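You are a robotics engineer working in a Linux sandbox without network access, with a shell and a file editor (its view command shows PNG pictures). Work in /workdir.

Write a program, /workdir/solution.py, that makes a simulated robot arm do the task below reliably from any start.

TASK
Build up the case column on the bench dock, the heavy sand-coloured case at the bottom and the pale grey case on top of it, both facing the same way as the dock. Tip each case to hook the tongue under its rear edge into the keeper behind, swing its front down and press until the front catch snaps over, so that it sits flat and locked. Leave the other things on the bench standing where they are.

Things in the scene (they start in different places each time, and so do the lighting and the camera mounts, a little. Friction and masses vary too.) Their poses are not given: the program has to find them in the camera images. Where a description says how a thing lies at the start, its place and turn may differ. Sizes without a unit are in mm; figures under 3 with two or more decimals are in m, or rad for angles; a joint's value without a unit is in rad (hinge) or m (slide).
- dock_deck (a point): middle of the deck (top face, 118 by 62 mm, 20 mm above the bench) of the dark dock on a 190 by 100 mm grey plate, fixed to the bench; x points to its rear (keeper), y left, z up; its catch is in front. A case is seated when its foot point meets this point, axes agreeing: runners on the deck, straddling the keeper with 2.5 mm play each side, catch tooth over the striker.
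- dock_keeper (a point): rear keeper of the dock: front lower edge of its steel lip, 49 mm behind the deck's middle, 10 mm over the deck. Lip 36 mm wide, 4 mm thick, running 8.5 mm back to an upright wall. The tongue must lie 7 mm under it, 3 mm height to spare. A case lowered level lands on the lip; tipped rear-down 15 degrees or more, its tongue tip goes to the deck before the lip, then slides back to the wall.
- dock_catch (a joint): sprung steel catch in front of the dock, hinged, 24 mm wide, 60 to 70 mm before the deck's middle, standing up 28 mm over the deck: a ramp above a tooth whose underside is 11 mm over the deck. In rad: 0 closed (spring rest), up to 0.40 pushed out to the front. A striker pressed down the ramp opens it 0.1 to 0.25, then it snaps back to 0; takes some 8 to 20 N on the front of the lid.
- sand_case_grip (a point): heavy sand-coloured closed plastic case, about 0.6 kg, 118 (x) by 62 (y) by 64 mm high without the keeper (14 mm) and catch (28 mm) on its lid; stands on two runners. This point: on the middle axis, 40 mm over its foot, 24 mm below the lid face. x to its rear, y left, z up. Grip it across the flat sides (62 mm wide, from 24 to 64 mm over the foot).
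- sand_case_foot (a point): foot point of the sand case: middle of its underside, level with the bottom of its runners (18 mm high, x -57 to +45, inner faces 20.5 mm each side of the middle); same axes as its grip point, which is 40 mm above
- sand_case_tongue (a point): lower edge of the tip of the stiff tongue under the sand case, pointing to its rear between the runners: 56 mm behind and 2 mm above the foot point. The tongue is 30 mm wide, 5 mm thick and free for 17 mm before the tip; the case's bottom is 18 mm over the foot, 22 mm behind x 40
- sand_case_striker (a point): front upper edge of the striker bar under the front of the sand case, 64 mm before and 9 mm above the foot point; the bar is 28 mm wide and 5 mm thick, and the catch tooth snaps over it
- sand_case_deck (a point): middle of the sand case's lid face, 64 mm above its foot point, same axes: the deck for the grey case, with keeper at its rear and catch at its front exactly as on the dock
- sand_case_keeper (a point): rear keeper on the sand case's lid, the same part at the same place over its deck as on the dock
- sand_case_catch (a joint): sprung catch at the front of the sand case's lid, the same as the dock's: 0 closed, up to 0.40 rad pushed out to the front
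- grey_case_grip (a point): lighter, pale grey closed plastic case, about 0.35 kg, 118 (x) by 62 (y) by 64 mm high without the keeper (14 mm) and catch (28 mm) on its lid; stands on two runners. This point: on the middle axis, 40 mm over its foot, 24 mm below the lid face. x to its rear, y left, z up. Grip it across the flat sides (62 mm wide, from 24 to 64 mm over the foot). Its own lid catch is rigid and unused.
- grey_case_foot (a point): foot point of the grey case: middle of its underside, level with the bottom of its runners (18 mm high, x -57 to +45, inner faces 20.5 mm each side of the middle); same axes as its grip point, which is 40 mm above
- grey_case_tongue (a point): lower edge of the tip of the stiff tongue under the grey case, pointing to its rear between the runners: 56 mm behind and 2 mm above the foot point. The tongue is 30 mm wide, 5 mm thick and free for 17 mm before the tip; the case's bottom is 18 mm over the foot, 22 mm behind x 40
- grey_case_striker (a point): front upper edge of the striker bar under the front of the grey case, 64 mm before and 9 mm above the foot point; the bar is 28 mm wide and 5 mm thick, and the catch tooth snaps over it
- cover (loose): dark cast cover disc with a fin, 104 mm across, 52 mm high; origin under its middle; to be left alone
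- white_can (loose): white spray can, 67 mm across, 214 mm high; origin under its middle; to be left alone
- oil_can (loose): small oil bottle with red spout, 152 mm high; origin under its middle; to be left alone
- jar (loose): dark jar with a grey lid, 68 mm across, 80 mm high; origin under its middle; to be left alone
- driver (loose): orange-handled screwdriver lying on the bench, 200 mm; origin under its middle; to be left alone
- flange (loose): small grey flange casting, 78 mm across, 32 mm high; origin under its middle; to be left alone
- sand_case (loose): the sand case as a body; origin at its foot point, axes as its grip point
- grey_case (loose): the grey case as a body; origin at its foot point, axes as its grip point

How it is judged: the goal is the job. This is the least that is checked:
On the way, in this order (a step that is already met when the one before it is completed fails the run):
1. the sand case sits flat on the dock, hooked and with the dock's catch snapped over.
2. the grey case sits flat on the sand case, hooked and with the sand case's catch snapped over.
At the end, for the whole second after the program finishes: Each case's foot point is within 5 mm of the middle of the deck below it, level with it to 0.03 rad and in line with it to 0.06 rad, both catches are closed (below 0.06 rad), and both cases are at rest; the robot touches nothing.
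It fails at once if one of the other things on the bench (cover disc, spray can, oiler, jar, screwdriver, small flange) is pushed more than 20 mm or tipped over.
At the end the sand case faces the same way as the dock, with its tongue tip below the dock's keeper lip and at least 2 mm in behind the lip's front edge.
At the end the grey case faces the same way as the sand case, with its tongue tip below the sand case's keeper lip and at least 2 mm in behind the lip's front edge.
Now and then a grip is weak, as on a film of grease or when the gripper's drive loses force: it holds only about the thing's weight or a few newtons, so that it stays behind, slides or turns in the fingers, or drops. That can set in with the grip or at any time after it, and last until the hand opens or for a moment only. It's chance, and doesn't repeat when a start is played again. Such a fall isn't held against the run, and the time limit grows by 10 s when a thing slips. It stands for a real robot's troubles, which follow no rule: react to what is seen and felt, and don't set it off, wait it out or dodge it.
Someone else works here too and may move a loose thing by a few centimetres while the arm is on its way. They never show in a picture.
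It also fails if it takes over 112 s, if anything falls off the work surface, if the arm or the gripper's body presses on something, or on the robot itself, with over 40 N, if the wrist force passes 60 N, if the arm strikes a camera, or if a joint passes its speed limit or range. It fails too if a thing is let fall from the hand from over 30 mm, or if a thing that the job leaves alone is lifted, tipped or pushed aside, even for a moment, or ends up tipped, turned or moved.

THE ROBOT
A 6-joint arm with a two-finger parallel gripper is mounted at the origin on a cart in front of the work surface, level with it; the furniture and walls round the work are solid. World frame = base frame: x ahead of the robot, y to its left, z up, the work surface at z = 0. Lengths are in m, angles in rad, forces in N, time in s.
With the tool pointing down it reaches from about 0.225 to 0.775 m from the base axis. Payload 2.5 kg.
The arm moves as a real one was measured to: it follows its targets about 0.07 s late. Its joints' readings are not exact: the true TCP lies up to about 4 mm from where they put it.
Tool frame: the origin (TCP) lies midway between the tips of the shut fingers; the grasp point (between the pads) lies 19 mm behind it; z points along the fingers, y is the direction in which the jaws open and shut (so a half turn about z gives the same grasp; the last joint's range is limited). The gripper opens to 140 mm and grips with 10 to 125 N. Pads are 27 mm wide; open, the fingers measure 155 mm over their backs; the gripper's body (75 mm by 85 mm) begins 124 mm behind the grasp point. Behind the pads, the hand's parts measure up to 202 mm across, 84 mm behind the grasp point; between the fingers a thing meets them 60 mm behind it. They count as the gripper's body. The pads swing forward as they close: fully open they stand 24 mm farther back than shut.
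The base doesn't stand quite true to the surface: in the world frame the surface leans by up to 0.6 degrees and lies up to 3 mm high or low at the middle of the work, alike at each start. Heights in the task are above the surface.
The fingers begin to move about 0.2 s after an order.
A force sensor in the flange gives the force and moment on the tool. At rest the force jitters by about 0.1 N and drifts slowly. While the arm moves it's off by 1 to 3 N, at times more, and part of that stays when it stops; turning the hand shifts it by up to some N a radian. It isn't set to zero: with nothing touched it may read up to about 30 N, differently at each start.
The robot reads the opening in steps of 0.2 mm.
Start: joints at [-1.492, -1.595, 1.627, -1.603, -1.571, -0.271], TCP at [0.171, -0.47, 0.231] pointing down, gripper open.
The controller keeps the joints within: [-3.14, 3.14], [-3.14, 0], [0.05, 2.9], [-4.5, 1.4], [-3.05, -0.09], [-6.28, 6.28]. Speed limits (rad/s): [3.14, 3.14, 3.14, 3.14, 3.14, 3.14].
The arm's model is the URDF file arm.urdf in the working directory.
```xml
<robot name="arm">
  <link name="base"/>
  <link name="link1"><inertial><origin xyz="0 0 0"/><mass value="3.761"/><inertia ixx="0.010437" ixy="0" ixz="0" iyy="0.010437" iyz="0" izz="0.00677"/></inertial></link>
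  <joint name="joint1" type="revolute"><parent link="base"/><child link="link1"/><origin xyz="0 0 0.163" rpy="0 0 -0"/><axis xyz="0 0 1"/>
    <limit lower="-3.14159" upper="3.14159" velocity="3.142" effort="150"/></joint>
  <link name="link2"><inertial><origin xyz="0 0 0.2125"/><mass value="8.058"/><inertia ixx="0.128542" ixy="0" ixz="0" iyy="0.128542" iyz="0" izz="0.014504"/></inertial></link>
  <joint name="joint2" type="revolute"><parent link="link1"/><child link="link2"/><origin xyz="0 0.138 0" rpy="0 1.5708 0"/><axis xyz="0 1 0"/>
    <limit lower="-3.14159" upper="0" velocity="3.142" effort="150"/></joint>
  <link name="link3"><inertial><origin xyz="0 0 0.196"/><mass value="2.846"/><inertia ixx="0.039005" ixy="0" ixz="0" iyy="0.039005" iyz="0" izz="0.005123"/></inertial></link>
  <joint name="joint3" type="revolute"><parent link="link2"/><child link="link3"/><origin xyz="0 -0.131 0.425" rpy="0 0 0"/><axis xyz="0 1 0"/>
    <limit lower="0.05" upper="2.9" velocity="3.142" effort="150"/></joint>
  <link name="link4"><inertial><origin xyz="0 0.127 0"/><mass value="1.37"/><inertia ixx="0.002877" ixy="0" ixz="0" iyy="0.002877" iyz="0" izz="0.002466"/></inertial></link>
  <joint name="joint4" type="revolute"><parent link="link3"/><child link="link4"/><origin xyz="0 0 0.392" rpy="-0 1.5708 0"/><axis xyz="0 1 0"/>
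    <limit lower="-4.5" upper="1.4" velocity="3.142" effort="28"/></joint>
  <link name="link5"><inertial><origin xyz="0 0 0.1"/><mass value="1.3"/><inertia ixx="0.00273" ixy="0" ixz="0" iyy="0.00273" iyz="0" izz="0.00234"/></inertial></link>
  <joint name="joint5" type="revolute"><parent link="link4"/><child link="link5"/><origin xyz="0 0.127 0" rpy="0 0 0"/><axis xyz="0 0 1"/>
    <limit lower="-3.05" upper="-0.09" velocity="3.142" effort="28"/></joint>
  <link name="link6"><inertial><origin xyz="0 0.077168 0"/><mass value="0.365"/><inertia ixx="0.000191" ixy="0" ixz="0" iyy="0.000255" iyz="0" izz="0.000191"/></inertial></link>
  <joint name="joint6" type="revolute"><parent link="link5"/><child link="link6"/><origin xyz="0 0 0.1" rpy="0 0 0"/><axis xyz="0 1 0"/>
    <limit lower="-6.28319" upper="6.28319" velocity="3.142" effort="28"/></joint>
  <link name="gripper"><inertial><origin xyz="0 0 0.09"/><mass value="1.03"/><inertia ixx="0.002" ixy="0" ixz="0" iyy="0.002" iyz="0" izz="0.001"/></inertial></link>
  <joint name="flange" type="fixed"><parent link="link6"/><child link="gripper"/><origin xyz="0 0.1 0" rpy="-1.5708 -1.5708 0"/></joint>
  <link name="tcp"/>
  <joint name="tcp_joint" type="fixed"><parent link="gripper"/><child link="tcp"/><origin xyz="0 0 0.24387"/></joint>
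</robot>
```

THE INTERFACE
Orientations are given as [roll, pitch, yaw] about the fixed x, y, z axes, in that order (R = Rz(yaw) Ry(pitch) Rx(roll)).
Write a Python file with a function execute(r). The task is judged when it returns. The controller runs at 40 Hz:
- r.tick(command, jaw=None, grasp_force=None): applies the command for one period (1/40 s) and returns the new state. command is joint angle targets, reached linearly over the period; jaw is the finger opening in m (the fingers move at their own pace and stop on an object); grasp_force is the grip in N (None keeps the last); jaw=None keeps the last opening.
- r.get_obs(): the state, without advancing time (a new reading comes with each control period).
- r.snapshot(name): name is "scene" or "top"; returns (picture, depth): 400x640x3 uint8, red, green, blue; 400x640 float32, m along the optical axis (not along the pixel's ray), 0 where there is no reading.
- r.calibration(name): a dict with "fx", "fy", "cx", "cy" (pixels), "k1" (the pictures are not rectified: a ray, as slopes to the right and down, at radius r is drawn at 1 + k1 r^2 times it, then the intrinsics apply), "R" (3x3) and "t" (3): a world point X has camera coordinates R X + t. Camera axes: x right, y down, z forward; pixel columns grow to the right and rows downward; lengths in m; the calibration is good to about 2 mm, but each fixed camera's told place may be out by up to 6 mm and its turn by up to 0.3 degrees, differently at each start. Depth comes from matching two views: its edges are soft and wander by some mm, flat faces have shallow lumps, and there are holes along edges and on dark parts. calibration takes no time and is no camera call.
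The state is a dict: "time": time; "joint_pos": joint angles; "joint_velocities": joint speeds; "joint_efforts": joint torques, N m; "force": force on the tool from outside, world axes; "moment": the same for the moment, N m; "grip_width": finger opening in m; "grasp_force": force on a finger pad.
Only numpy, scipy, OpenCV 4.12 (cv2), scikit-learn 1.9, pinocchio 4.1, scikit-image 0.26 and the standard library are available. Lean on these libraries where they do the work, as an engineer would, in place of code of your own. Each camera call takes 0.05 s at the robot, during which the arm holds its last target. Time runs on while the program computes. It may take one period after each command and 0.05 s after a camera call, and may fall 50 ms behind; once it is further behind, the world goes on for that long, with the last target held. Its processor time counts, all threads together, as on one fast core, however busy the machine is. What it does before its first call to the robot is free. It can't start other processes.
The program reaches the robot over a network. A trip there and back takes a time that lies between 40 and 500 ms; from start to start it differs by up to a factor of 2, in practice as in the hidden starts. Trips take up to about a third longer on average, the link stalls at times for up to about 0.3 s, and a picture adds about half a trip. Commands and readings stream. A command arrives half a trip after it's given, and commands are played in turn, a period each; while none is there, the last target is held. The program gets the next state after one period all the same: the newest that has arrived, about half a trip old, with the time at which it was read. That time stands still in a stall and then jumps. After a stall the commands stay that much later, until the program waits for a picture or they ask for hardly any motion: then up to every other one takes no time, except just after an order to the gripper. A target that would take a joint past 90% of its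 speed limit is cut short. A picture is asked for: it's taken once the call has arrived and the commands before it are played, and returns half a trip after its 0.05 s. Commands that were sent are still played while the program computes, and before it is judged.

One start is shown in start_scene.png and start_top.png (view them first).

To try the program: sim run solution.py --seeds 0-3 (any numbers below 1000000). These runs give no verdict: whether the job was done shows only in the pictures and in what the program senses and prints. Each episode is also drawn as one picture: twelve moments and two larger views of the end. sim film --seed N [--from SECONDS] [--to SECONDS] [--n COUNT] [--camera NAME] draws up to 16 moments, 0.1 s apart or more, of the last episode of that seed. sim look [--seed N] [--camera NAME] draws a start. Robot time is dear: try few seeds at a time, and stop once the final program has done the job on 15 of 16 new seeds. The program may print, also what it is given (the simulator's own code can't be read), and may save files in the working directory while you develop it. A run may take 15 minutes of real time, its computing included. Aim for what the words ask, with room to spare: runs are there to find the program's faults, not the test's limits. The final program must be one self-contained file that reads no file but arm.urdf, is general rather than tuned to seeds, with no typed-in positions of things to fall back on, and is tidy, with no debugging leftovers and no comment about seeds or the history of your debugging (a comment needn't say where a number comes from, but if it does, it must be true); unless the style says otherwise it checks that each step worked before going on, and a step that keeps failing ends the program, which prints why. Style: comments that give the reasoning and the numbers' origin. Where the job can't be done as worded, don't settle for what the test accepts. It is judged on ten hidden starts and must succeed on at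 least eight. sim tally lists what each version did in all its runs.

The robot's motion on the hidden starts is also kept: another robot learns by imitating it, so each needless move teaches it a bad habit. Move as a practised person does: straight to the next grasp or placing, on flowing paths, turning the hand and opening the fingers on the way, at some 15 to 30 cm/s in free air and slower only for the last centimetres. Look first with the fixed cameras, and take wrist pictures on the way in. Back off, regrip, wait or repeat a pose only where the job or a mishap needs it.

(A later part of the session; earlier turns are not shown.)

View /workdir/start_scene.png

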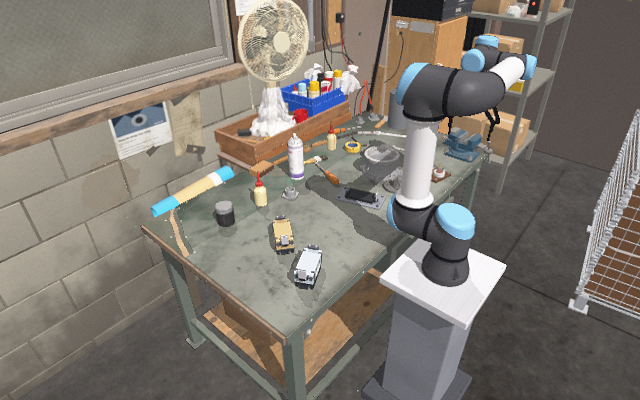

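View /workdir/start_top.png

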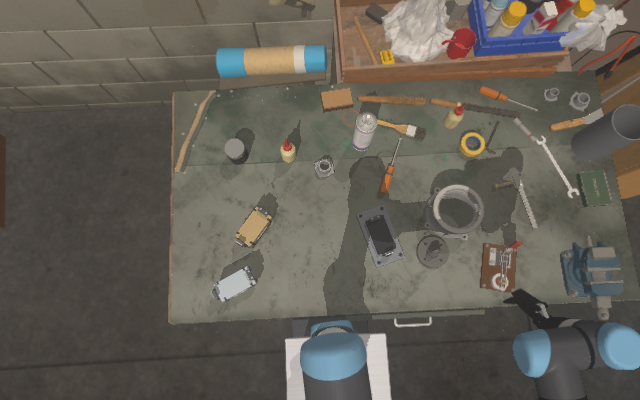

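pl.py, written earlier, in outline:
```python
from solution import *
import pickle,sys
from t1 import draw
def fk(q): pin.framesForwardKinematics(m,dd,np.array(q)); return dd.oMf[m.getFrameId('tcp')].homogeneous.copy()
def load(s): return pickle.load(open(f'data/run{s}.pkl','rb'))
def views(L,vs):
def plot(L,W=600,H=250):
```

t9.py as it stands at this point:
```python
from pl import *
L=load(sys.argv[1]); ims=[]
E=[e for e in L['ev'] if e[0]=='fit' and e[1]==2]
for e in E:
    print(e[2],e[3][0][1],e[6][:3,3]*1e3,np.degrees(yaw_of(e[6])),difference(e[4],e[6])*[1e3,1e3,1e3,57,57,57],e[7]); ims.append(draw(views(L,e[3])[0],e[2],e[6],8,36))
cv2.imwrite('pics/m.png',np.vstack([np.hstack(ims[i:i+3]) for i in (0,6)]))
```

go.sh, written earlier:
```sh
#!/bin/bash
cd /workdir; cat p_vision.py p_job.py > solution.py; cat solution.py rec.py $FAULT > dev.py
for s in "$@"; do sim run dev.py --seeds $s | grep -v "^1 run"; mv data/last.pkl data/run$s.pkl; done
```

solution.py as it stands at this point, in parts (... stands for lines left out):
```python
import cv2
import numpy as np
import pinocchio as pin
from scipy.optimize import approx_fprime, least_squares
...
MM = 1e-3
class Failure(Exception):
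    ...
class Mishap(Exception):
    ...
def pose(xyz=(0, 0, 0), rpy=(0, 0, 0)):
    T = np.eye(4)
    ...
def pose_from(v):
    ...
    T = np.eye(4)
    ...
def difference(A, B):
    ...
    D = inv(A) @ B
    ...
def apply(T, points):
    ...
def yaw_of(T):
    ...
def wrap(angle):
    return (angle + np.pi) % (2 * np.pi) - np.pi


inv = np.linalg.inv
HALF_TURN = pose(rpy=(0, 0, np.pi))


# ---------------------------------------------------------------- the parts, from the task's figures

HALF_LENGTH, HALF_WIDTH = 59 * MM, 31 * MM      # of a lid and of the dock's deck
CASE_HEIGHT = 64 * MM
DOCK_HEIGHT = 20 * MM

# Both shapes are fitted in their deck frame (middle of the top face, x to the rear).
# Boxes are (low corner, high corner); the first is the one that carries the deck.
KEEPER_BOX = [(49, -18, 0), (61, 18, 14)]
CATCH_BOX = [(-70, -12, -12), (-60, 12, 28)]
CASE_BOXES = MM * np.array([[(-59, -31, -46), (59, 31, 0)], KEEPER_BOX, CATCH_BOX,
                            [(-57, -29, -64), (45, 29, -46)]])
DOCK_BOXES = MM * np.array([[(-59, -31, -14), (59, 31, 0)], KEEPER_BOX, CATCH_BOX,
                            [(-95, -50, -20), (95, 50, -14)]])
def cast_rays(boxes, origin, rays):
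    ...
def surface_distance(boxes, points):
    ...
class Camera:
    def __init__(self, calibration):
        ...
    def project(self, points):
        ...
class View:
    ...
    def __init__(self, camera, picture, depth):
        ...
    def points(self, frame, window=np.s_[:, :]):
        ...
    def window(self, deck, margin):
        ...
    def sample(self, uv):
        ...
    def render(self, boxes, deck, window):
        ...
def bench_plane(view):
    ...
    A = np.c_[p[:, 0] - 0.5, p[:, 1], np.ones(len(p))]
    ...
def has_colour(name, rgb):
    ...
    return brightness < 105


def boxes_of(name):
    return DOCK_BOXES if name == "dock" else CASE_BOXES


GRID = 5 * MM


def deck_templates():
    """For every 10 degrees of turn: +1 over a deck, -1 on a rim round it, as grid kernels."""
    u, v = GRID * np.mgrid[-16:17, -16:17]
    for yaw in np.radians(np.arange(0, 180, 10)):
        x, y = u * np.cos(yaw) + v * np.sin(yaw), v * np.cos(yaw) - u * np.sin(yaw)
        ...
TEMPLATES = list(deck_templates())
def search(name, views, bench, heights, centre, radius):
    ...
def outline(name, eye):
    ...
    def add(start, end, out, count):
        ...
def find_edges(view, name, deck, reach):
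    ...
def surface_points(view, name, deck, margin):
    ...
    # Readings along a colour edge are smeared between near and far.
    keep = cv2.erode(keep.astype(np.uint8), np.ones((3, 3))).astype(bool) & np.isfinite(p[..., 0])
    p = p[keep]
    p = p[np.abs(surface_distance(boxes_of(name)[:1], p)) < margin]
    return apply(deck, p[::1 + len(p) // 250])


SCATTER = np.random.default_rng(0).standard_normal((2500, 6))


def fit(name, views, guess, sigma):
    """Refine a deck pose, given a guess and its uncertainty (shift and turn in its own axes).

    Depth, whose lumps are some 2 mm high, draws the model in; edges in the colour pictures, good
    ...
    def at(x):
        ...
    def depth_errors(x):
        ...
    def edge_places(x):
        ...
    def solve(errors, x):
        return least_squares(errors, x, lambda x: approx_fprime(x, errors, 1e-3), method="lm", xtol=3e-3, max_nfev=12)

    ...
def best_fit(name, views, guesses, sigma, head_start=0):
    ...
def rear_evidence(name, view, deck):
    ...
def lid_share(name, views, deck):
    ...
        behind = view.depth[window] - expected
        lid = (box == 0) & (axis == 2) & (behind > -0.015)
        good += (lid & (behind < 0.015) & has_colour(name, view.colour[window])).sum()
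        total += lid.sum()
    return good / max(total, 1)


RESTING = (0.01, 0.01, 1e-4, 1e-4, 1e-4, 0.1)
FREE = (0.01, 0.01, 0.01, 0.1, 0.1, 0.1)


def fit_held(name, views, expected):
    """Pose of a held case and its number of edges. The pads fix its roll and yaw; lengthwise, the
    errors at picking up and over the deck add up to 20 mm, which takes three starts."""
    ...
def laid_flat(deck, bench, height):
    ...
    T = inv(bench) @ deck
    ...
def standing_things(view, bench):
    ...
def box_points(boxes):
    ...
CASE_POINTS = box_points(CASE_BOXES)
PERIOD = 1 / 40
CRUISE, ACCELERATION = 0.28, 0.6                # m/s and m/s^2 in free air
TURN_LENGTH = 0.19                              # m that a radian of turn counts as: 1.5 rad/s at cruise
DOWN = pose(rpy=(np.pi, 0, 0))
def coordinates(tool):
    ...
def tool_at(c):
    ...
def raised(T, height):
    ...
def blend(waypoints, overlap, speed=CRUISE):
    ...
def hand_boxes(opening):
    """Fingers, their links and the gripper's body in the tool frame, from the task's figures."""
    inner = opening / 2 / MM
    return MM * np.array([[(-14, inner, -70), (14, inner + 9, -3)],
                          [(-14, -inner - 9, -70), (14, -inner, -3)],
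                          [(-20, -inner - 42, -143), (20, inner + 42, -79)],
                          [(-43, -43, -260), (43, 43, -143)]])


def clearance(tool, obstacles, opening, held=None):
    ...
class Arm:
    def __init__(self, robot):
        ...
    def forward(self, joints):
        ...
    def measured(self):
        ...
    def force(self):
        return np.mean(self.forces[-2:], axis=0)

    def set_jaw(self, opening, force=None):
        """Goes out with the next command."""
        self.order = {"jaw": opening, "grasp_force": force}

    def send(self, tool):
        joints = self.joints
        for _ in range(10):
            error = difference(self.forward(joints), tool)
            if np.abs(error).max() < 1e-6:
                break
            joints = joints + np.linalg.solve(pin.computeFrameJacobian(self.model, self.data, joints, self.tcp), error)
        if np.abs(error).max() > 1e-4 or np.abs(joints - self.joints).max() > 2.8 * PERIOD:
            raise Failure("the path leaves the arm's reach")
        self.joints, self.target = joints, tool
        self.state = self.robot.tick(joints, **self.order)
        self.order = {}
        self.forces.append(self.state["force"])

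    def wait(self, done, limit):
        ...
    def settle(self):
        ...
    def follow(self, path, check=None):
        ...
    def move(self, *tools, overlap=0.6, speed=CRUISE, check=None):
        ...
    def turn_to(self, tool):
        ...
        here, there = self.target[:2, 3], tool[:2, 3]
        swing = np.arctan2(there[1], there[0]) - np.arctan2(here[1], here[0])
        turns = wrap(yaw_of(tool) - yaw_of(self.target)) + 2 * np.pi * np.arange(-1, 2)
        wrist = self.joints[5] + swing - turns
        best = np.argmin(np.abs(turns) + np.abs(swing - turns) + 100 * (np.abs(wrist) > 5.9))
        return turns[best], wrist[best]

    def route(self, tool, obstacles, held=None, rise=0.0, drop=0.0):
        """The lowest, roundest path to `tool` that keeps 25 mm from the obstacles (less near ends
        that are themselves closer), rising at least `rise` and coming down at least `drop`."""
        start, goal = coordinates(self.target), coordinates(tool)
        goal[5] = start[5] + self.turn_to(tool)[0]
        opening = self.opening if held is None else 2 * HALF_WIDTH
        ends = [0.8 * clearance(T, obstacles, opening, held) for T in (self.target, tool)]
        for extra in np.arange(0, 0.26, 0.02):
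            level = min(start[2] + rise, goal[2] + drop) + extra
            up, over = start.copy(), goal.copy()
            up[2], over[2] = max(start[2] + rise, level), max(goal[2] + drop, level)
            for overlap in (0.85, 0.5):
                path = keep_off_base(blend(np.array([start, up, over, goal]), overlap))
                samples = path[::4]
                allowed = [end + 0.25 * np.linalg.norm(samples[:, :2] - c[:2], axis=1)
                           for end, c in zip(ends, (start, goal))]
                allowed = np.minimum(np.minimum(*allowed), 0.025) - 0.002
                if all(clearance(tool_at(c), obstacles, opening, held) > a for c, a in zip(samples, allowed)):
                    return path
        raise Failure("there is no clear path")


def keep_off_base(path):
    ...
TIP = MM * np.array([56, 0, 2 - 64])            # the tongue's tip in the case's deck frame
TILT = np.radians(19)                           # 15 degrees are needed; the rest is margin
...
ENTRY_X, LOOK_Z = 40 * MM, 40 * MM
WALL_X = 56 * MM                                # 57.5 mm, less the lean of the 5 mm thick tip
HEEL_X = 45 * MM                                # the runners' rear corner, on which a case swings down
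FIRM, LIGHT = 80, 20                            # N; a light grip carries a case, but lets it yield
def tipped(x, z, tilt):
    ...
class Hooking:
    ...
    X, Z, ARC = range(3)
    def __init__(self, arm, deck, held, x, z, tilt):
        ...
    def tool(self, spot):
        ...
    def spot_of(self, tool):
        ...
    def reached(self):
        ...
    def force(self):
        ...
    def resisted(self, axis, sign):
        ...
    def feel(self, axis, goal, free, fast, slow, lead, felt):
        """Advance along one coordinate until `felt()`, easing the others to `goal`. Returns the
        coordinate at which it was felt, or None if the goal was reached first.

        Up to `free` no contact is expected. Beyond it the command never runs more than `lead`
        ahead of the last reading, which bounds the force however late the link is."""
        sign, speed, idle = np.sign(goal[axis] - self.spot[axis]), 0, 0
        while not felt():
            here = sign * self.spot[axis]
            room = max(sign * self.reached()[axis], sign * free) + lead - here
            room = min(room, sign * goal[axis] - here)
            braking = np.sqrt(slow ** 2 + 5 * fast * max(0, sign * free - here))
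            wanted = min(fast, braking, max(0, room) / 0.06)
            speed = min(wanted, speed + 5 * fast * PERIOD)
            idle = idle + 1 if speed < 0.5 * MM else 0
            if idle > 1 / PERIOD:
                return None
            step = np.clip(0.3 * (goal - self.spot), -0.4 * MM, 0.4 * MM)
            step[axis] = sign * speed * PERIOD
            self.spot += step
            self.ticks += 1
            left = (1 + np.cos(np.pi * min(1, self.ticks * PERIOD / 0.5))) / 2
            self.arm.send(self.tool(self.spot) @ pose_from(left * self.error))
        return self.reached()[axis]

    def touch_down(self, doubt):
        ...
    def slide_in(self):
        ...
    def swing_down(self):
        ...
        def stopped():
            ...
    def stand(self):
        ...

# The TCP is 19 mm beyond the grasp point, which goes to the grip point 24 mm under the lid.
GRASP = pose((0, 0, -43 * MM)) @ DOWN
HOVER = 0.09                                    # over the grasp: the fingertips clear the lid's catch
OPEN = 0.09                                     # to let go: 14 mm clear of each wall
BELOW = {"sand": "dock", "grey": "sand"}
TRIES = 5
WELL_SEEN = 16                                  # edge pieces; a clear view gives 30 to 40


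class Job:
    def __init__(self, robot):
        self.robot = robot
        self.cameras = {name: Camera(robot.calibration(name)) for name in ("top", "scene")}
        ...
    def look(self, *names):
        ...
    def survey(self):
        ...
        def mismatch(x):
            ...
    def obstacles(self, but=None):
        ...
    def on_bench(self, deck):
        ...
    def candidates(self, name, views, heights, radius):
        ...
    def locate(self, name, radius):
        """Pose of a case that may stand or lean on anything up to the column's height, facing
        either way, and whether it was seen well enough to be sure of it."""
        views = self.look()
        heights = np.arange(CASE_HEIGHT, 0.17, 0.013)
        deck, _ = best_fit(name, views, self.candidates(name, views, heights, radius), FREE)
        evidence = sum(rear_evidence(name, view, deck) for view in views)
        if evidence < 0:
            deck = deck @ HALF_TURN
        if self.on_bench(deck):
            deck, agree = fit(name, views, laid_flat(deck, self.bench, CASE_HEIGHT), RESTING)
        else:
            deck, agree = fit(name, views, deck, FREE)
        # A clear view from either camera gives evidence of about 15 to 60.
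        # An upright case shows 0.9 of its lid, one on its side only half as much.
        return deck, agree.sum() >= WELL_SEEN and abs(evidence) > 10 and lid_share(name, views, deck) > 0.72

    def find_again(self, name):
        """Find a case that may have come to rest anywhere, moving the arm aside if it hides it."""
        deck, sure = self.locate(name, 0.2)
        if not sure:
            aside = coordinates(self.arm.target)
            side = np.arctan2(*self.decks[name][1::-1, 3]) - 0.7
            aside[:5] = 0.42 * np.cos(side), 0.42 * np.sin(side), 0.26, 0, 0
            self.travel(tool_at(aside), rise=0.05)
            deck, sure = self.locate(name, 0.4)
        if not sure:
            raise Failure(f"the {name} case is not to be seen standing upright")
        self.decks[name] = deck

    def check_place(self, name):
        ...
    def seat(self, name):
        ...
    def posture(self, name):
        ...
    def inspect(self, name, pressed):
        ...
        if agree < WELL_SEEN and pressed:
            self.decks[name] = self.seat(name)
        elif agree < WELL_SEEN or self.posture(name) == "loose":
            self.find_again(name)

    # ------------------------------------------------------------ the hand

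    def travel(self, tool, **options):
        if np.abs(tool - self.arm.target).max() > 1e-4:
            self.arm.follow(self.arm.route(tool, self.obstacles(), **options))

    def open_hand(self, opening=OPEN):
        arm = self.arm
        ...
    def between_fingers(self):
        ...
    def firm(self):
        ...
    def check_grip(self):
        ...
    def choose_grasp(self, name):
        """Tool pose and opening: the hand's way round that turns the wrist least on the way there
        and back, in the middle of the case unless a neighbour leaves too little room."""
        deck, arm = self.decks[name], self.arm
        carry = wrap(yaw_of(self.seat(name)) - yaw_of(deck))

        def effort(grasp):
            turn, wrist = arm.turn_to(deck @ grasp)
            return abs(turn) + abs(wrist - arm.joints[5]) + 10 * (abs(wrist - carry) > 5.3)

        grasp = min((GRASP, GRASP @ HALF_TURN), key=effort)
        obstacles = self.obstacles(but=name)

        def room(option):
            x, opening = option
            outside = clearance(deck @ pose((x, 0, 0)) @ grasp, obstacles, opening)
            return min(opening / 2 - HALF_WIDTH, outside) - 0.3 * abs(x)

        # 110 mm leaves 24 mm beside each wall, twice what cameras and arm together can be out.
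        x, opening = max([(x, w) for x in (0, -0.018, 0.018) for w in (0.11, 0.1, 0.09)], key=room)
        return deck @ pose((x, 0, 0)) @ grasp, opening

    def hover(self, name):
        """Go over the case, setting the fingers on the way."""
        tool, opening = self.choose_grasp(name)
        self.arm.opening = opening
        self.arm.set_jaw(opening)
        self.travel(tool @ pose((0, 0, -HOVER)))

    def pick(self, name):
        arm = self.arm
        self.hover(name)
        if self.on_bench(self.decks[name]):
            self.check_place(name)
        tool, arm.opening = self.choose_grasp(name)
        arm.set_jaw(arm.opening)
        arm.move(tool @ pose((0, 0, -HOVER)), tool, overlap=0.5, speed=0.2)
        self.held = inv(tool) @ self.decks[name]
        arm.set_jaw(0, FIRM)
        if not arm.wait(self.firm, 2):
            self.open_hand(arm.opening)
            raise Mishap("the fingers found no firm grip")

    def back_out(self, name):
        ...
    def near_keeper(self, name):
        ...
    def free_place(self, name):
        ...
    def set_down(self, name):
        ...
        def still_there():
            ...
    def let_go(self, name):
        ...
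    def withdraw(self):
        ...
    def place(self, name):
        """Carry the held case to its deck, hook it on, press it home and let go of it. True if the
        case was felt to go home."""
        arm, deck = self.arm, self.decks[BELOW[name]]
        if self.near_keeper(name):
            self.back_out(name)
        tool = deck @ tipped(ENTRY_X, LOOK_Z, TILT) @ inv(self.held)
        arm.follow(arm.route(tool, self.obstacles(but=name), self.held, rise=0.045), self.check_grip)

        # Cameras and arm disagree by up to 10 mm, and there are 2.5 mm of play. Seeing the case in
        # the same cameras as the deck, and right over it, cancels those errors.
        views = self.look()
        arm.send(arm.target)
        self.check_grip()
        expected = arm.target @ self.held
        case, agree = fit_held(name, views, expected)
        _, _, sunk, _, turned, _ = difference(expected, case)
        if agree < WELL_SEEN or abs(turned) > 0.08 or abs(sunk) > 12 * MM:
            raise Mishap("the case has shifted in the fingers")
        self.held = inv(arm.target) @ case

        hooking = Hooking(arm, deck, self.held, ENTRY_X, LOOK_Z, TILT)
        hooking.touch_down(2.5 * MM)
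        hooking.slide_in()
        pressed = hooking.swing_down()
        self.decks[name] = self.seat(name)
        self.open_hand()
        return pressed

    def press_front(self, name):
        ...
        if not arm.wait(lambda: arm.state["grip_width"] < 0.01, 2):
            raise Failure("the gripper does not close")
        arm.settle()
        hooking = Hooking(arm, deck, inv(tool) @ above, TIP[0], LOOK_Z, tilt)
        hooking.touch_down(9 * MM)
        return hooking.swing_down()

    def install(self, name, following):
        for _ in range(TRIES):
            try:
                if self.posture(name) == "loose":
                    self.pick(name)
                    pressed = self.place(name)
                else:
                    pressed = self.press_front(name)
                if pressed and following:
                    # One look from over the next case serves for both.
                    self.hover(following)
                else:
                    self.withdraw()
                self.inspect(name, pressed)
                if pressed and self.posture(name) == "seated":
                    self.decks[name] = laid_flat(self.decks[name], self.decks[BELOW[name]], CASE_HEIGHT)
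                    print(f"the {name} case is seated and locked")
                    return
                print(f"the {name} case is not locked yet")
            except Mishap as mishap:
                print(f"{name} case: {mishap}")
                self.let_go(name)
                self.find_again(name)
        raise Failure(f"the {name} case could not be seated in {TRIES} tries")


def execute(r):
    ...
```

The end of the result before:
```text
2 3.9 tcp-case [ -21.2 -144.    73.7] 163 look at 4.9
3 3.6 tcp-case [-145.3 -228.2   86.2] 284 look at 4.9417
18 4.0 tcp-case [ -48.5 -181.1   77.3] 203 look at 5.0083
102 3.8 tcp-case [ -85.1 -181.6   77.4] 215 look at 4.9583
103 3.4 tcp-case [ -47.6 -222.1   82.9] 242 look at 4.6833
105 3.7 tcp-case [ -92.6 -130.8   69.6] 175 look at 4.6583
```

```bash
cd /workdir; cat p_vision.py p_job.py > solution.py; python - <<'E'
s=open('solution.py').read()
def sub(a,b):
    global s
    assert s.count(a)==1,a
    s=s.replace(a,b)
s='''"""Build the case column: hook the sand case onto the dock, then the grey case onto the sand one.

The fixed cameras find dock and cases. Each case is gripped across its sides, carried tipped over
its deck and looked at again there, which measures it against the deck and so cancels the errors of
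cameras and arm. The rest goes by feel: tongue down to the deck, back to the keeper's wall, front
down until it is home. A slip leads to a fresh look and another try. Units are m, rad, N and s.
"""
'''+s
sub("# ---------------------------------------------------------------- the parts, from the task's figures","# ---------------------------------------------------------------- the parts")
sub("# Boxes are (low corner, high corner); the first is the one that carries the deck.","# Boxes are (low corner, high corner); the first is the one that carries the deck. The sizes are\n# the task's; the few it leaves open, such as the plate's 6 mm, are estimated from the pictures.")
sub("GRID = 5 * MM\n","# ---------------------------------------------------------------- finding and fitting\n\nGRID = 5 * MM                                   # of the coarse search: under two pixels\n")
sub("SCATTER = np","# Fixed trial offsets for `fit`, in standard deviations.\nSCATTER = np")
sub("RESTING = (0.01,","# Uncertainties for `fit`: of a thing standing on the bench, and of one that may lie askew.\nRESTING = (0.01,")
sub("in the tool frame, from the task's figures.","in the tool frame, a little over size.")
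sub('''        if np.abs(error).max() > 1e-4 or np.abs(joints - self.joints).max() > 2.8 * PERIOD:
            raise Failure("the path leaves the arm's reach")
        self.joints, self.target = joints, tool
        self.state = self.robot.tick(joints, **self.order)
        self.order = {}
        self.forces.append(self.state["force"])
''','''        if np.abs(error).max() > 1e-4:
            raise Failure("the path leaves the arm's reach")
        # A step that would take a joint past 2.5 rad/s, 80 % of its limit, gets more periods.
        periods = int(np.abs(joints - self.joints).max() / (2.5 * PERIOD)) + 1
        for command in np.linspace(self.joints, joints, periods + 1)[1:]:
            self.state = self.robot.tick(command, **self.order)
            self.order = {}
            self.forces.append(self.state["force"])
        self.joints, self.target = joints, tool
''')
sub("    def send(self, tool):\n",'    def send(self, tool):\n        """Command this tool pose, by Newton steps from the last joint targets."""\n')
sub("held=None, rise=0.0, drop=0.0)","held=None, rise=0.0)")
sub("rising at least `rise` and coming down at least `drop`.","rising at least `rise` first.")
sub("goal[2] + drop) + extra","goal[2]) + extra"); sub("max(goal[2] + drop, level)","max(goal[2], level)")
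sub("            if idle > 1 / PERIOD:\n","            # Longer than the slowest round trip with a stall: no reading is still on its way.\n            if idle > 1.2 / PERIOD:\n")
sub('''        ahead of the last reading, which bounds the force however late the link is."""''','''        ahead of the last reading, which bounds the force however late the link is: pressing down
        measured about 11 N/mm, pushing back 5 N/mm."""''')
sub('''    def travel(self, tool, **options):''','''    def travel(self, tool, rise=0.0):'''); sub("self.obstacles(), **options))","self.obstacles(), rise=rise))")
sub('''turns the wrist least on the way there
        and back, in the middle of the case unless a neighbour leaves too little room.''','''turns the wrist least and leaves it
        range for the carry, at the case's middle unless a neighbour leaves too little room.''')
sub("twice what cameras and arm together can be out.","for an error of some 10 mm in cameras and arm.")
sub("Cameras and arm disagree by up to 10 mm,","Cameras and arm can disagree by 10 mm,")
sub("self.locate(name, 0.2)","self.locate(name, 0.26)")
sub('''        if agree < WELL_SEEN or abs(turned)''','''        # A case that has turned or sunk this much may still be loose, so it is gripped afresh.
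        if agree < WELL_SEEN or abs(turned)''')
sub('''                    print(f"the {name} case is seated and locked")
''','''                    x, y, _, _, _, yaw = difference(self.seat(name), self.decks[name])
                    print(f"the {name} case is locked, seen {x / MM:+.1f} mm to the rear, {y / MM:+.1f} mm to the "
                          f"left and turned {yaw:+.3f} rad")
''')
sub("    def install(self, name, following):\n",'    def install(self, name, following):\n        """Lock one case on its deck, going on each time from the way it is seen to lie."""\n')
sub("    def pick(self, name):\n",'    def pick(self, name):\n        """Grip the case across its flat sides."""\n')
sub('''        # A clear view from either camera gives evidence of about 15 to 60.
        # An upright case shows 0.9 of its lid, one on its side only half as much.
        return deck, agree.sum() >= WELL_SEEN and abs(evidence) > 10 and lid_share(name, views, deck) > 0.72''','''        # The share is about 0.9 for an upright case and 0.5 or less for one on its side.
        upright = lid_share(name, views, deck) > 0.72
        return deck, upright and agree.sum() >= WELL_SEEN and abs(evidence) > 10''')
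sub("a clear view gives 30 to 40","a clear view gives about 30")
sub("        return least_squares(errors, x, lambda x: approx_fprime(x, errors, 1e-3), method=\"lm\", xtol=3e-3, max_nfev=12)","        return least_squares(errors, x, lambda x: approx_fprime(x, errors, 1e-3),\n                             method=\"lm\", xtol=3e-3, max_nfev=12)")
open('solution.py','w').write(s)
E
awk 'length>120' solution.py; python -m pyflakes solution.py 2>/dev/null; sim run solution.py --seeds 200-207
```

```text
seed 200: ran (33.64 s, 1.18 s of it while the program computed)
  peaks (forces smoothed over 0.04 s; joint_speed as a share of its limit): {'wrist_N': 22.41, 'joint_speed': 0.56}
  printed:
    the sand case is locked, seen -0.9 mm to the rear, +0.9 mm to the left and turned -0.003 rad
    the grey case is locked, seen +2.0 mm to the rear, -0.1 mm to the left and turned -0.006 rad
seed 201: ran (31.97 s, 1.03 s of it while the program computed)
  peaks (forces smoothed over 0.04 s; joint_speed as a share of its limit): {'wrist_N': 24.33, 'joint_speed': 0.29}
  printed:
    the sand case is locked, seen +0.2 mm to the rear, -0.1 mm to the left and turned -0.004 rad
    the grey case is locked, seen -0.0 mm to the rear, -0.1 mm to the left and turned -0.006 rad
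seed 202: ran (32.75 s, 0.99 s of it while the program computed)
  peaks (forces smoothed over 0.04 s; joint_speed as a share of its limit): {'wrist_N': 27.1, 'joint_speed': 0.23}
  printed:
    the sand case is locked, seen +0.1 mm to the rear, -0.8 mm to the left and turned -0.003 rad
    the grey case is locked, seen +2.3 mm to the rear, -1.4 mm to the left and turned -0.009 rad
seed 203: ran (83.2 s, 2.73 s of it while the program computed)
  peaks (forces smoothed over 0.04 s; joint_speed as a share of its limit): {'wrist_N': 41.14, 'joint_speed': 0.33}; upsets: ['sand_case was moved 23 mm at 4.0 s']
  printed:
    the sand case has been moved
    sand case: something was in the way
    sand case: the grip has gone weak
    sand case: something was in the way
    sand case: something was in the way
    sand case: something was in the way
    stopped: the sand case could not be seated in 5 tries
seed 204: ran (30.94 s, 1.04 s of it while the program computed)
  peaks (forces smoothed over 0.04 s; joint_speed as a share of its limit): {'wrist_N': 32.55, 'joint_speed': 0.34}
  printed:
    the sand case is locked, seen +0.6 mm to the rear, +0.2 mm to the left and turned +0.008 rad
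    the grey case is locked, seen +0.3 mm to the rear, +0.3 mm to the left and turned -0.011 rad
seed 205: ran (40.17 s, 1.31 s of it while the program computed)
  peaks (forces smoothed over 0.04 s; joint_speed as a share of its limit): {'wrist_N': 23.97, 'joint_speed': 0.66}; upsets: ['sand_case was moved 21 mm at 3.3 s']
  printed:
    the sand case has been moved
    the sand case is locked, seen +0.4 mm to the rear, -1.1 mm to the left and turned -0.013 rad
    the grey case is not locked yet
    the grey case is locked, seen +0.2 mm to the rear, -1.9 mm to the left and turned -0.013 rad
seed 206: ran (41.01 s, 1.25 s of it while the program computed)
  peaks (forces smoothed over 0.04 s; joint_speed as a share of its limit): {'wrist_N': 26.03, 'joint_speed': 0.35}; upsets: ['sand_case was moved 22 mm at 3.4 s']
  printed:
    the sand case has been moved
    the sand case is locked, seen +2.1 mm to the rear, -0.4 mm to the left and turned -0.011 rad
    the grey case has been moved
    the grey case is not locked yet
    the grey case is locked, seen -0.9 mm to the rear, -1.3 mm to the left and turned +0.005 rad
seed 207: ran (34.23 s, 0.97 s of it while the program computed)
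  peaks (forces smoothed over 0.04 s; joint_speed as a share of its limit): {'wrist_N': 25.59, 'joint_speed': 0.33}; upsets: ['sand_case was moved 16 mm at 3.9 s']
  printed:
    the sand case has been moved
    the sand case is locked, seen -0.3 mm to the rear, -0.1 mm to the left and turned -0.000 rad
    the grey case is locked, seen +0.8 mm to the rear, -0.4 mm to the left and turned -0.002 rad
seed 200 drawn, picture: /workdir/pics/film_31_200.png
seed 201 drawn, picture: /workdir/pics/film_31_201.png
seed 202 drawn, picture: /workdir/pics/film_31_202.png
seed 203 drawn, picture: /workdir/pics/film_31_203.png
seed 204 drawn, picture: /workdir/pics/film_31_204.png
seed 205 drawn, picture: /workdir/pics/film_31_205.png
seed 206 drawn, picture: /workdir/pics/film_31_206.png
seed 207 drawn, picture: /workdir/pics/film_31_207.png
8 run
```

```bash
cd /workdir; sed -i 's/cat p_vision.py p_job.py > solution.py; //' go.sh; rm p_vision.py p_job.py; echo 'TRIES=2' > f4.py; FAULT=f4.py ./go.sh 203 205 206 | grep -v "drawn\|printed:"; python pl.py pf 203 206
```

View /workdir/pics/m.png

```text
seed 203: ran (47.05 s, 1.32 s of it while the program computed)
  peaks (forces smoothed over 0.04 s; joint_speed as a share of its limit): {'wrist_N': 33.21, 'joint_speed': 0.67}; upsets: ['sand_case was moved 23 mm at 3.8 s']
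       rear dock 1
       best sand [-13.  -18.   -0.    0.   -0.    0.3] 39 sig 0.0001
    the sand case has been moved
       best sand [ 9.2  4.4  0.2  0.  -0.  -0.1] 36 sig 0.08
       feel 1 -1.31 F [-1.4  0.9  4.5] t 11.6 dur 1.975
       feel 0 58.21 F [-3.7  0.   0.1] t 13.8 dur 2.15
       feel 2 0.59 F [ 1.   2.2 10.2] t 16.7 dur 2.95
       best sand [ 1.7 -1.2 -0.9 -0.  -0.5 -0.4] 64 sig 0.025
    the sand case is locked, seen +1.7 mm to the rear, -1.2 mm to the left and turned -0.008 rad
       best grey [-1.7  0.2  0.  -0.  -0.   0. ] 36 sig 0.0001
       best grey [ 0.6  3.9  0.7  0.  -0.  -0.1] 37 sig 0.08
       feel 1 -0.88 F [-1.5  0.1  4.2] t 28.5 dur 1.775
       feel 0 58.13 F [-3.5  0.   0.4] t 30.5 dur 2.0
       feel 2 0.05 F [-1.7  1.4 14.5] t 33.0 dur 2.55
       best grey [ 1.7 -0.7 -1.1 -0.2  2.3 -1. ] 69 sig 0.025
    the grey case is not locked yet
       feel 1 -2.77 F [-0.3  0.9  4.6] t 40.7 dur 3.425
       feel 2 0.89 F [ 3.   1.4 11.8] t 41.6 dur 0.85
       best grey [-0.4 -1.1 -1.2 -0.2  2.8 -1.2] 71 sig 0.025
    the grey case is not locked yet
    stopped: the grey case could not be seated in 2 tries
    done at 42.9
    FINAL sand(earlier) [ 1.7 -1.2  0.  -0.  -0.  -0.4]  grey/sand [-0.7 -1.  -1.1 -0.1  0.5 -0.8] [31 31]
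seed 205: ran (41.36 s, 1.26 s of it while the program computed)
  peaks (forces smoothed over 0.04 s; joint_speed as a share of its limit): {'wrist_N': 24.37, 'joint_speed': 0.66}; upsets: ['sand_case was moved 21 mm at 3.4 s']
       rear dock 3
       best sand [14.1 17.3 -0.  -0.  -0.  -0.2] 29 sig 0.0001
    the sand case has been moved
       best sand [ 2.3  3.3 -0.4  0.   0.7 -0. ] 34 sig 0.08
       feel 1 -0.36 F [-1.2  0.7  4.3] t 10.7 dur 1.525
       feel 0 58.65 F [-3.6 -0.9 -0.3] t 12.4 dur 1.7
       feel 2 -0.63 F [-0.9  1.  10.7] t 14.9 dur 2.5
       best sand [ 0.3 -0.5 -0.6  0.  -0.7 -0.4] 47 sig 0.025
    the sand case is locked, seen +0.3 mm to the rear, -0.5 mm to the left and turned -0.007 rad
       best grey [ 1.1  1.5 -0.  -0.  -0.   0.7] 32 sig 0.0001
       best grey [ 2.9  3.   0.4  0.  -0.6 -0.1] 33 sig 0.08
       feel 1 -0.26 F [-0.1  0.4  4.6] t 24.8 dur 1.5
       feel 0 60.26 F [-3.5 -0.2  0.8] t 26.8 dur 1.95
       feel 2 -0.7 F [ 1.   1.5 10.7] t 29.3 dur 2.525
       best grey [ 3.  -1.4 -0.6  0.   2.8 -1.2] 58 sig 0.025
    the grey case is not locked yet
       feel 1 -2.5 F [-1.   0.6  5.2] t 36.1 dur 3.2
       feel 2 1.27 F [ 2.4  0.9 10.8] t 36.8 dur 0.675
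       best grey [ 0.4 -2.  -1.2  0.1 -0.7 -0.7] 54 sig 0.025
    the grey case is locked, seen +0.4 mm to the rear, -2.0 mm to the left and turned -0.012 rad
    done at 38.1
    FINAL sand(earlier) [ 0.3 -0.5  0.  -0.  -0.  -0.4]  grey/sand [ 0.4 -1.9 -1.1  0.1 -0.5 -0.7] [29 24]
seed 206: ran (34.08 s, 1.18 s of it while the program computed)
  peaks (forces smoothed over 0.04 s; joint_speed as a share of its limit): {'wrist_N': 24.36, 'joint_speed': 0.35}; upsets: ['sand_case was moved 22 mm at 3.4 s']
       best sand [-14.8  15.    0.    0.   -0.    0.5] 22 sig 0.0001
    the sand case has been moved
       best sand [ 1.7  2.5 -2.1 -0.   0.3 -0. ] 23 sig 0.08
       feel 1 -0.46 F [-1.   1.2  3.5] t 9.6 dur 1.55
       feel 0 56.88 F [-5.   0.9  0.5] t 11.2 dur 1.575
       feel 2 -1.7 F [ 2.2  2.6 10.2] t 14.0 dur 2.8
       best sand [-0.4 -0.9 -0.2 -0.1  0.3 -0.3] 55 sig 0.025
    the sand case is locked, seen -0.4 mm to the rear, -0.9 mm to the left and turned -0.005 rad
       best grey [-1.2  1.3 -0.   0.  -0.  -0.2] 38 sig 0.0001
       best grey [-10.7   2.   -2.9  -0.    1.2  -0. ] 28 sig 0.08
       feel 1 -0.89 F [-1.   0.2  4.2] t 24.6 dur 1.625
       feel 0 59.26 F [-4.3  0.1  0.5] t 26.6 dur 1.975
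       feel 2 -2.19 F [0.6 1.2 9.5] t 28.8 dur 2.25
       best grey [-1.9 -0.8 -0.2 -0.1  0.4  0.1] 54 sig 0.025
    the grey case is locked, seen -1.9 mm to the rear, -0.8 mm to the left and turned +0.002 rad
    done at 30.8
    FINAL sand(earlier) [-0.4 -0.9 -0.  -0.  -0.  -0.3]  grey/sand [-2.  -0.4 -0.2 -0.1 -0.1  0. ] [24 26]
```

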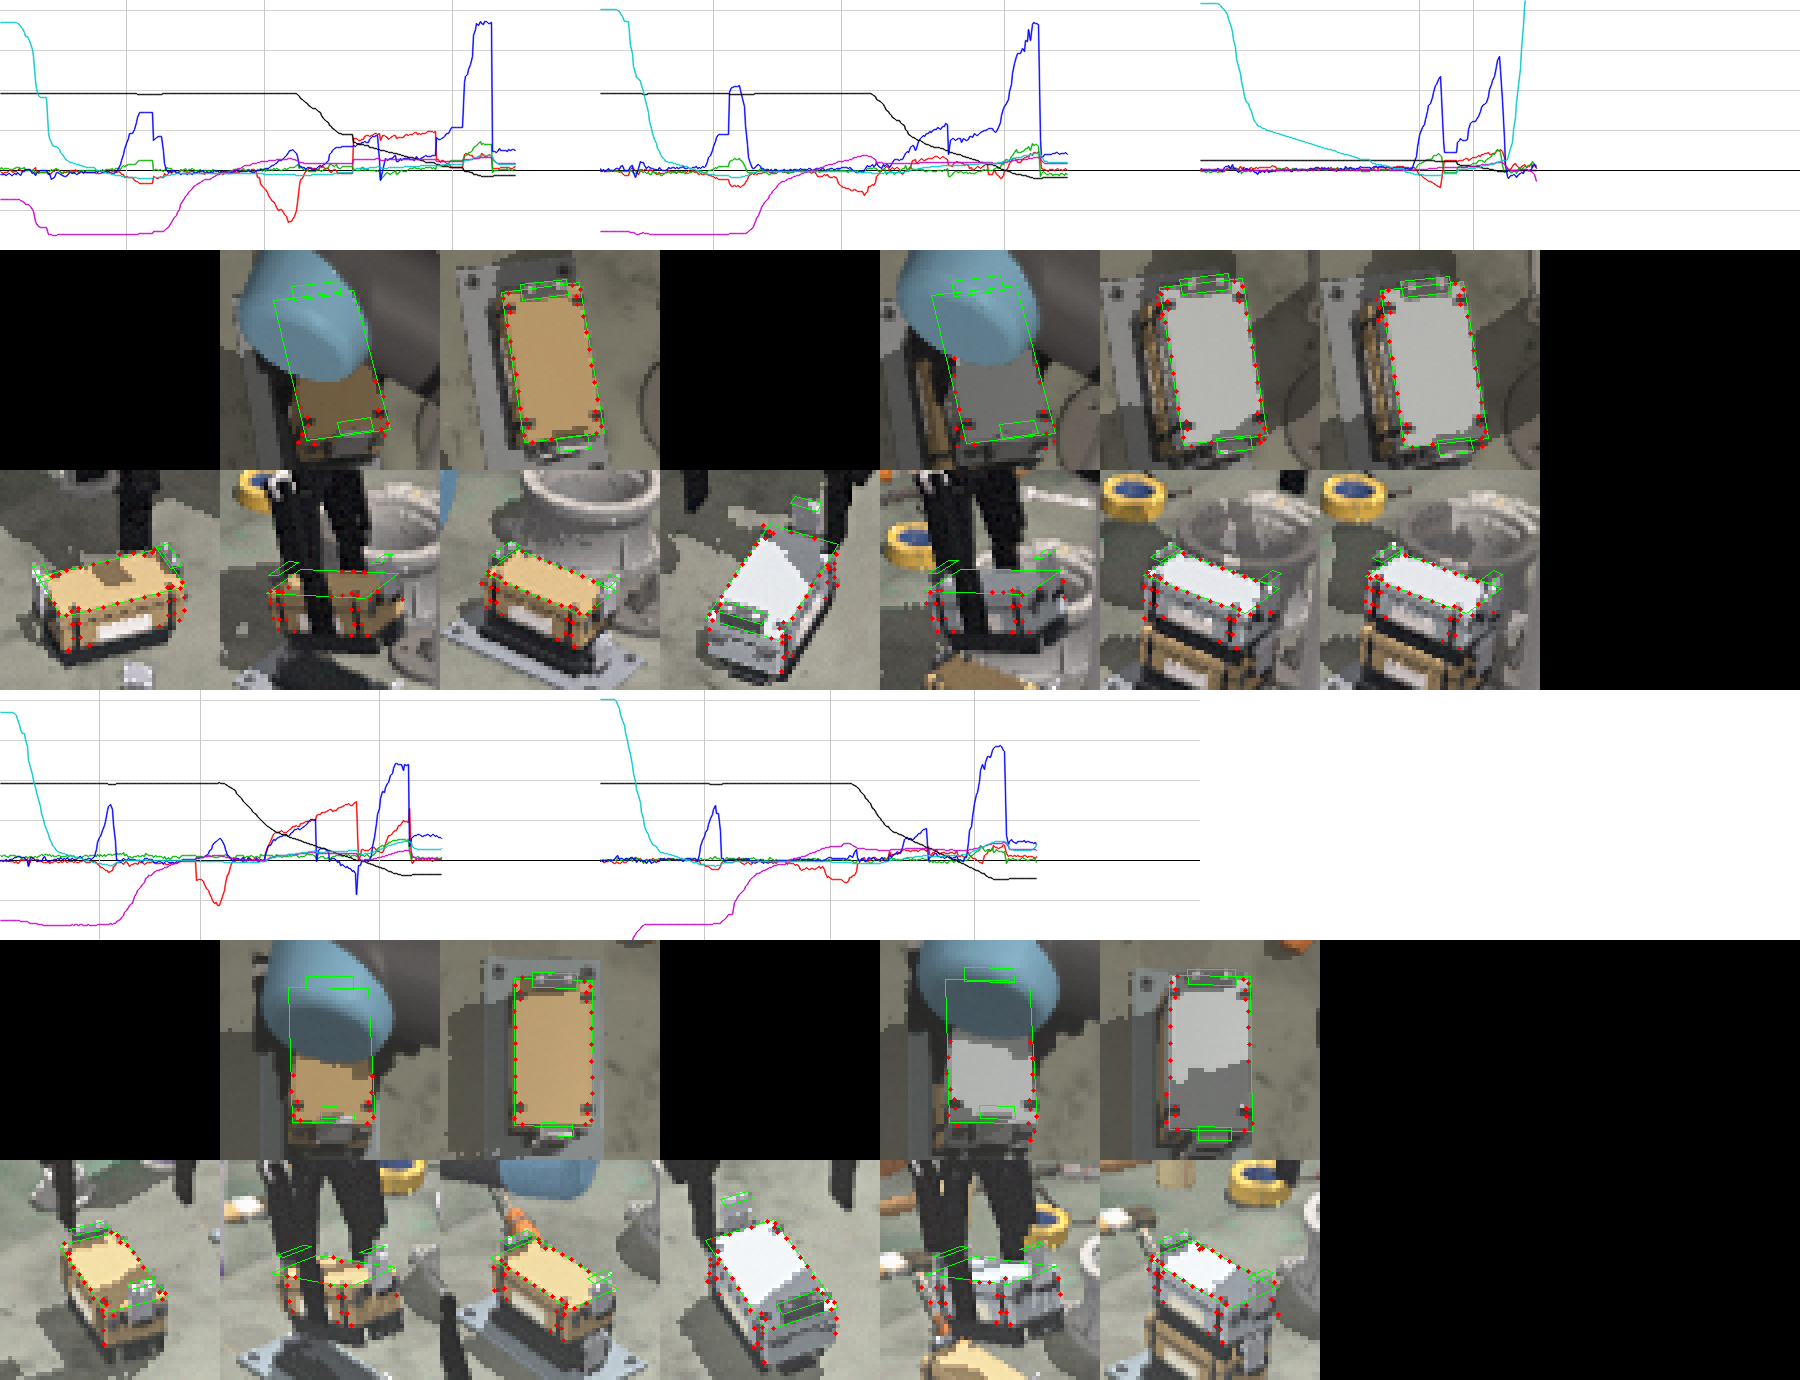

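```bash
cd /workdir; cat > t9.py <<'E'
from pl import *
rows=[]
for s in sys.argv[1:]:
  L=load(s); ims={}
  for e in [e for e in L['ev'] if e[0]=='fit' and e[1]==2]:
    v=views(L,e[3])[0]; print(s,e[2],e[3][0][1],e[6][:3,3]*1e3,round(np.degrees(yaw_of(e[6])),1),e[7],round(rear_evidence(e[2],v,e[6]))); ims[e[2],e[3][0][1]]=draw(v,e[2],e[6],6,36)
  rows.append(np.hstack(list(ims.values())[:4]))
cv2.imwrite('pics/m.png',np.vstack(rows))
E
python t9.py 203 205
```

View /workdir/pics/m.png

View /workdir/pics/film_31_203.png

```text
203 dock 0 [ 429.2 -195.5   19.7] 4.2 [37] 20
203 dock 1 [ 437.2 -204.4   19.7] 4.8 [27] 1
203 sand 0 [513.5 150.4  66.7] 65.7 [28] -35
203 sand 1 [522.7 140.4  66.7] 65.4 [37] -39
203 sand 0 [513.5 150.3  66.7] -114.4 [30] 36
203 sand 1 [522.9 139.7  66.6] -114.7 [38] 41
203 grey 0 [355.2 322.   67.1] 111.3 [28] 46
203 grey 1 [365.6 310.6  67. ] 110.9 [41] 24
205 dock 0 [473.7 -67.6  20.3] 13.6 [33] 32
205 dock 1 [472.1 -65.4  20.3] 14.9 [25] 3
205 sand 0 [535.2  82.5  65.5] 37.2 [26] -24
205 sand 1 [535.4  83.4  65.5] 36.8 [26] -26
205 sand 0 [535.1  82.4  65.5] -142.8 [27] 24
205 sand 1 [535.1  83.4  65.4] -143.5 [28] 26
205 grey 0 [435.3 302.5  66.4] 56.9 [28] -30
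205 grey 1 [436.5 302.9  66.4] 56.9 [35] -47
205 grey 0 [435.2 302.5  66.4] -123.1 [30] 29
205 grey 1 [436.5 302.9  66.4] -123.1 [37] 46
```

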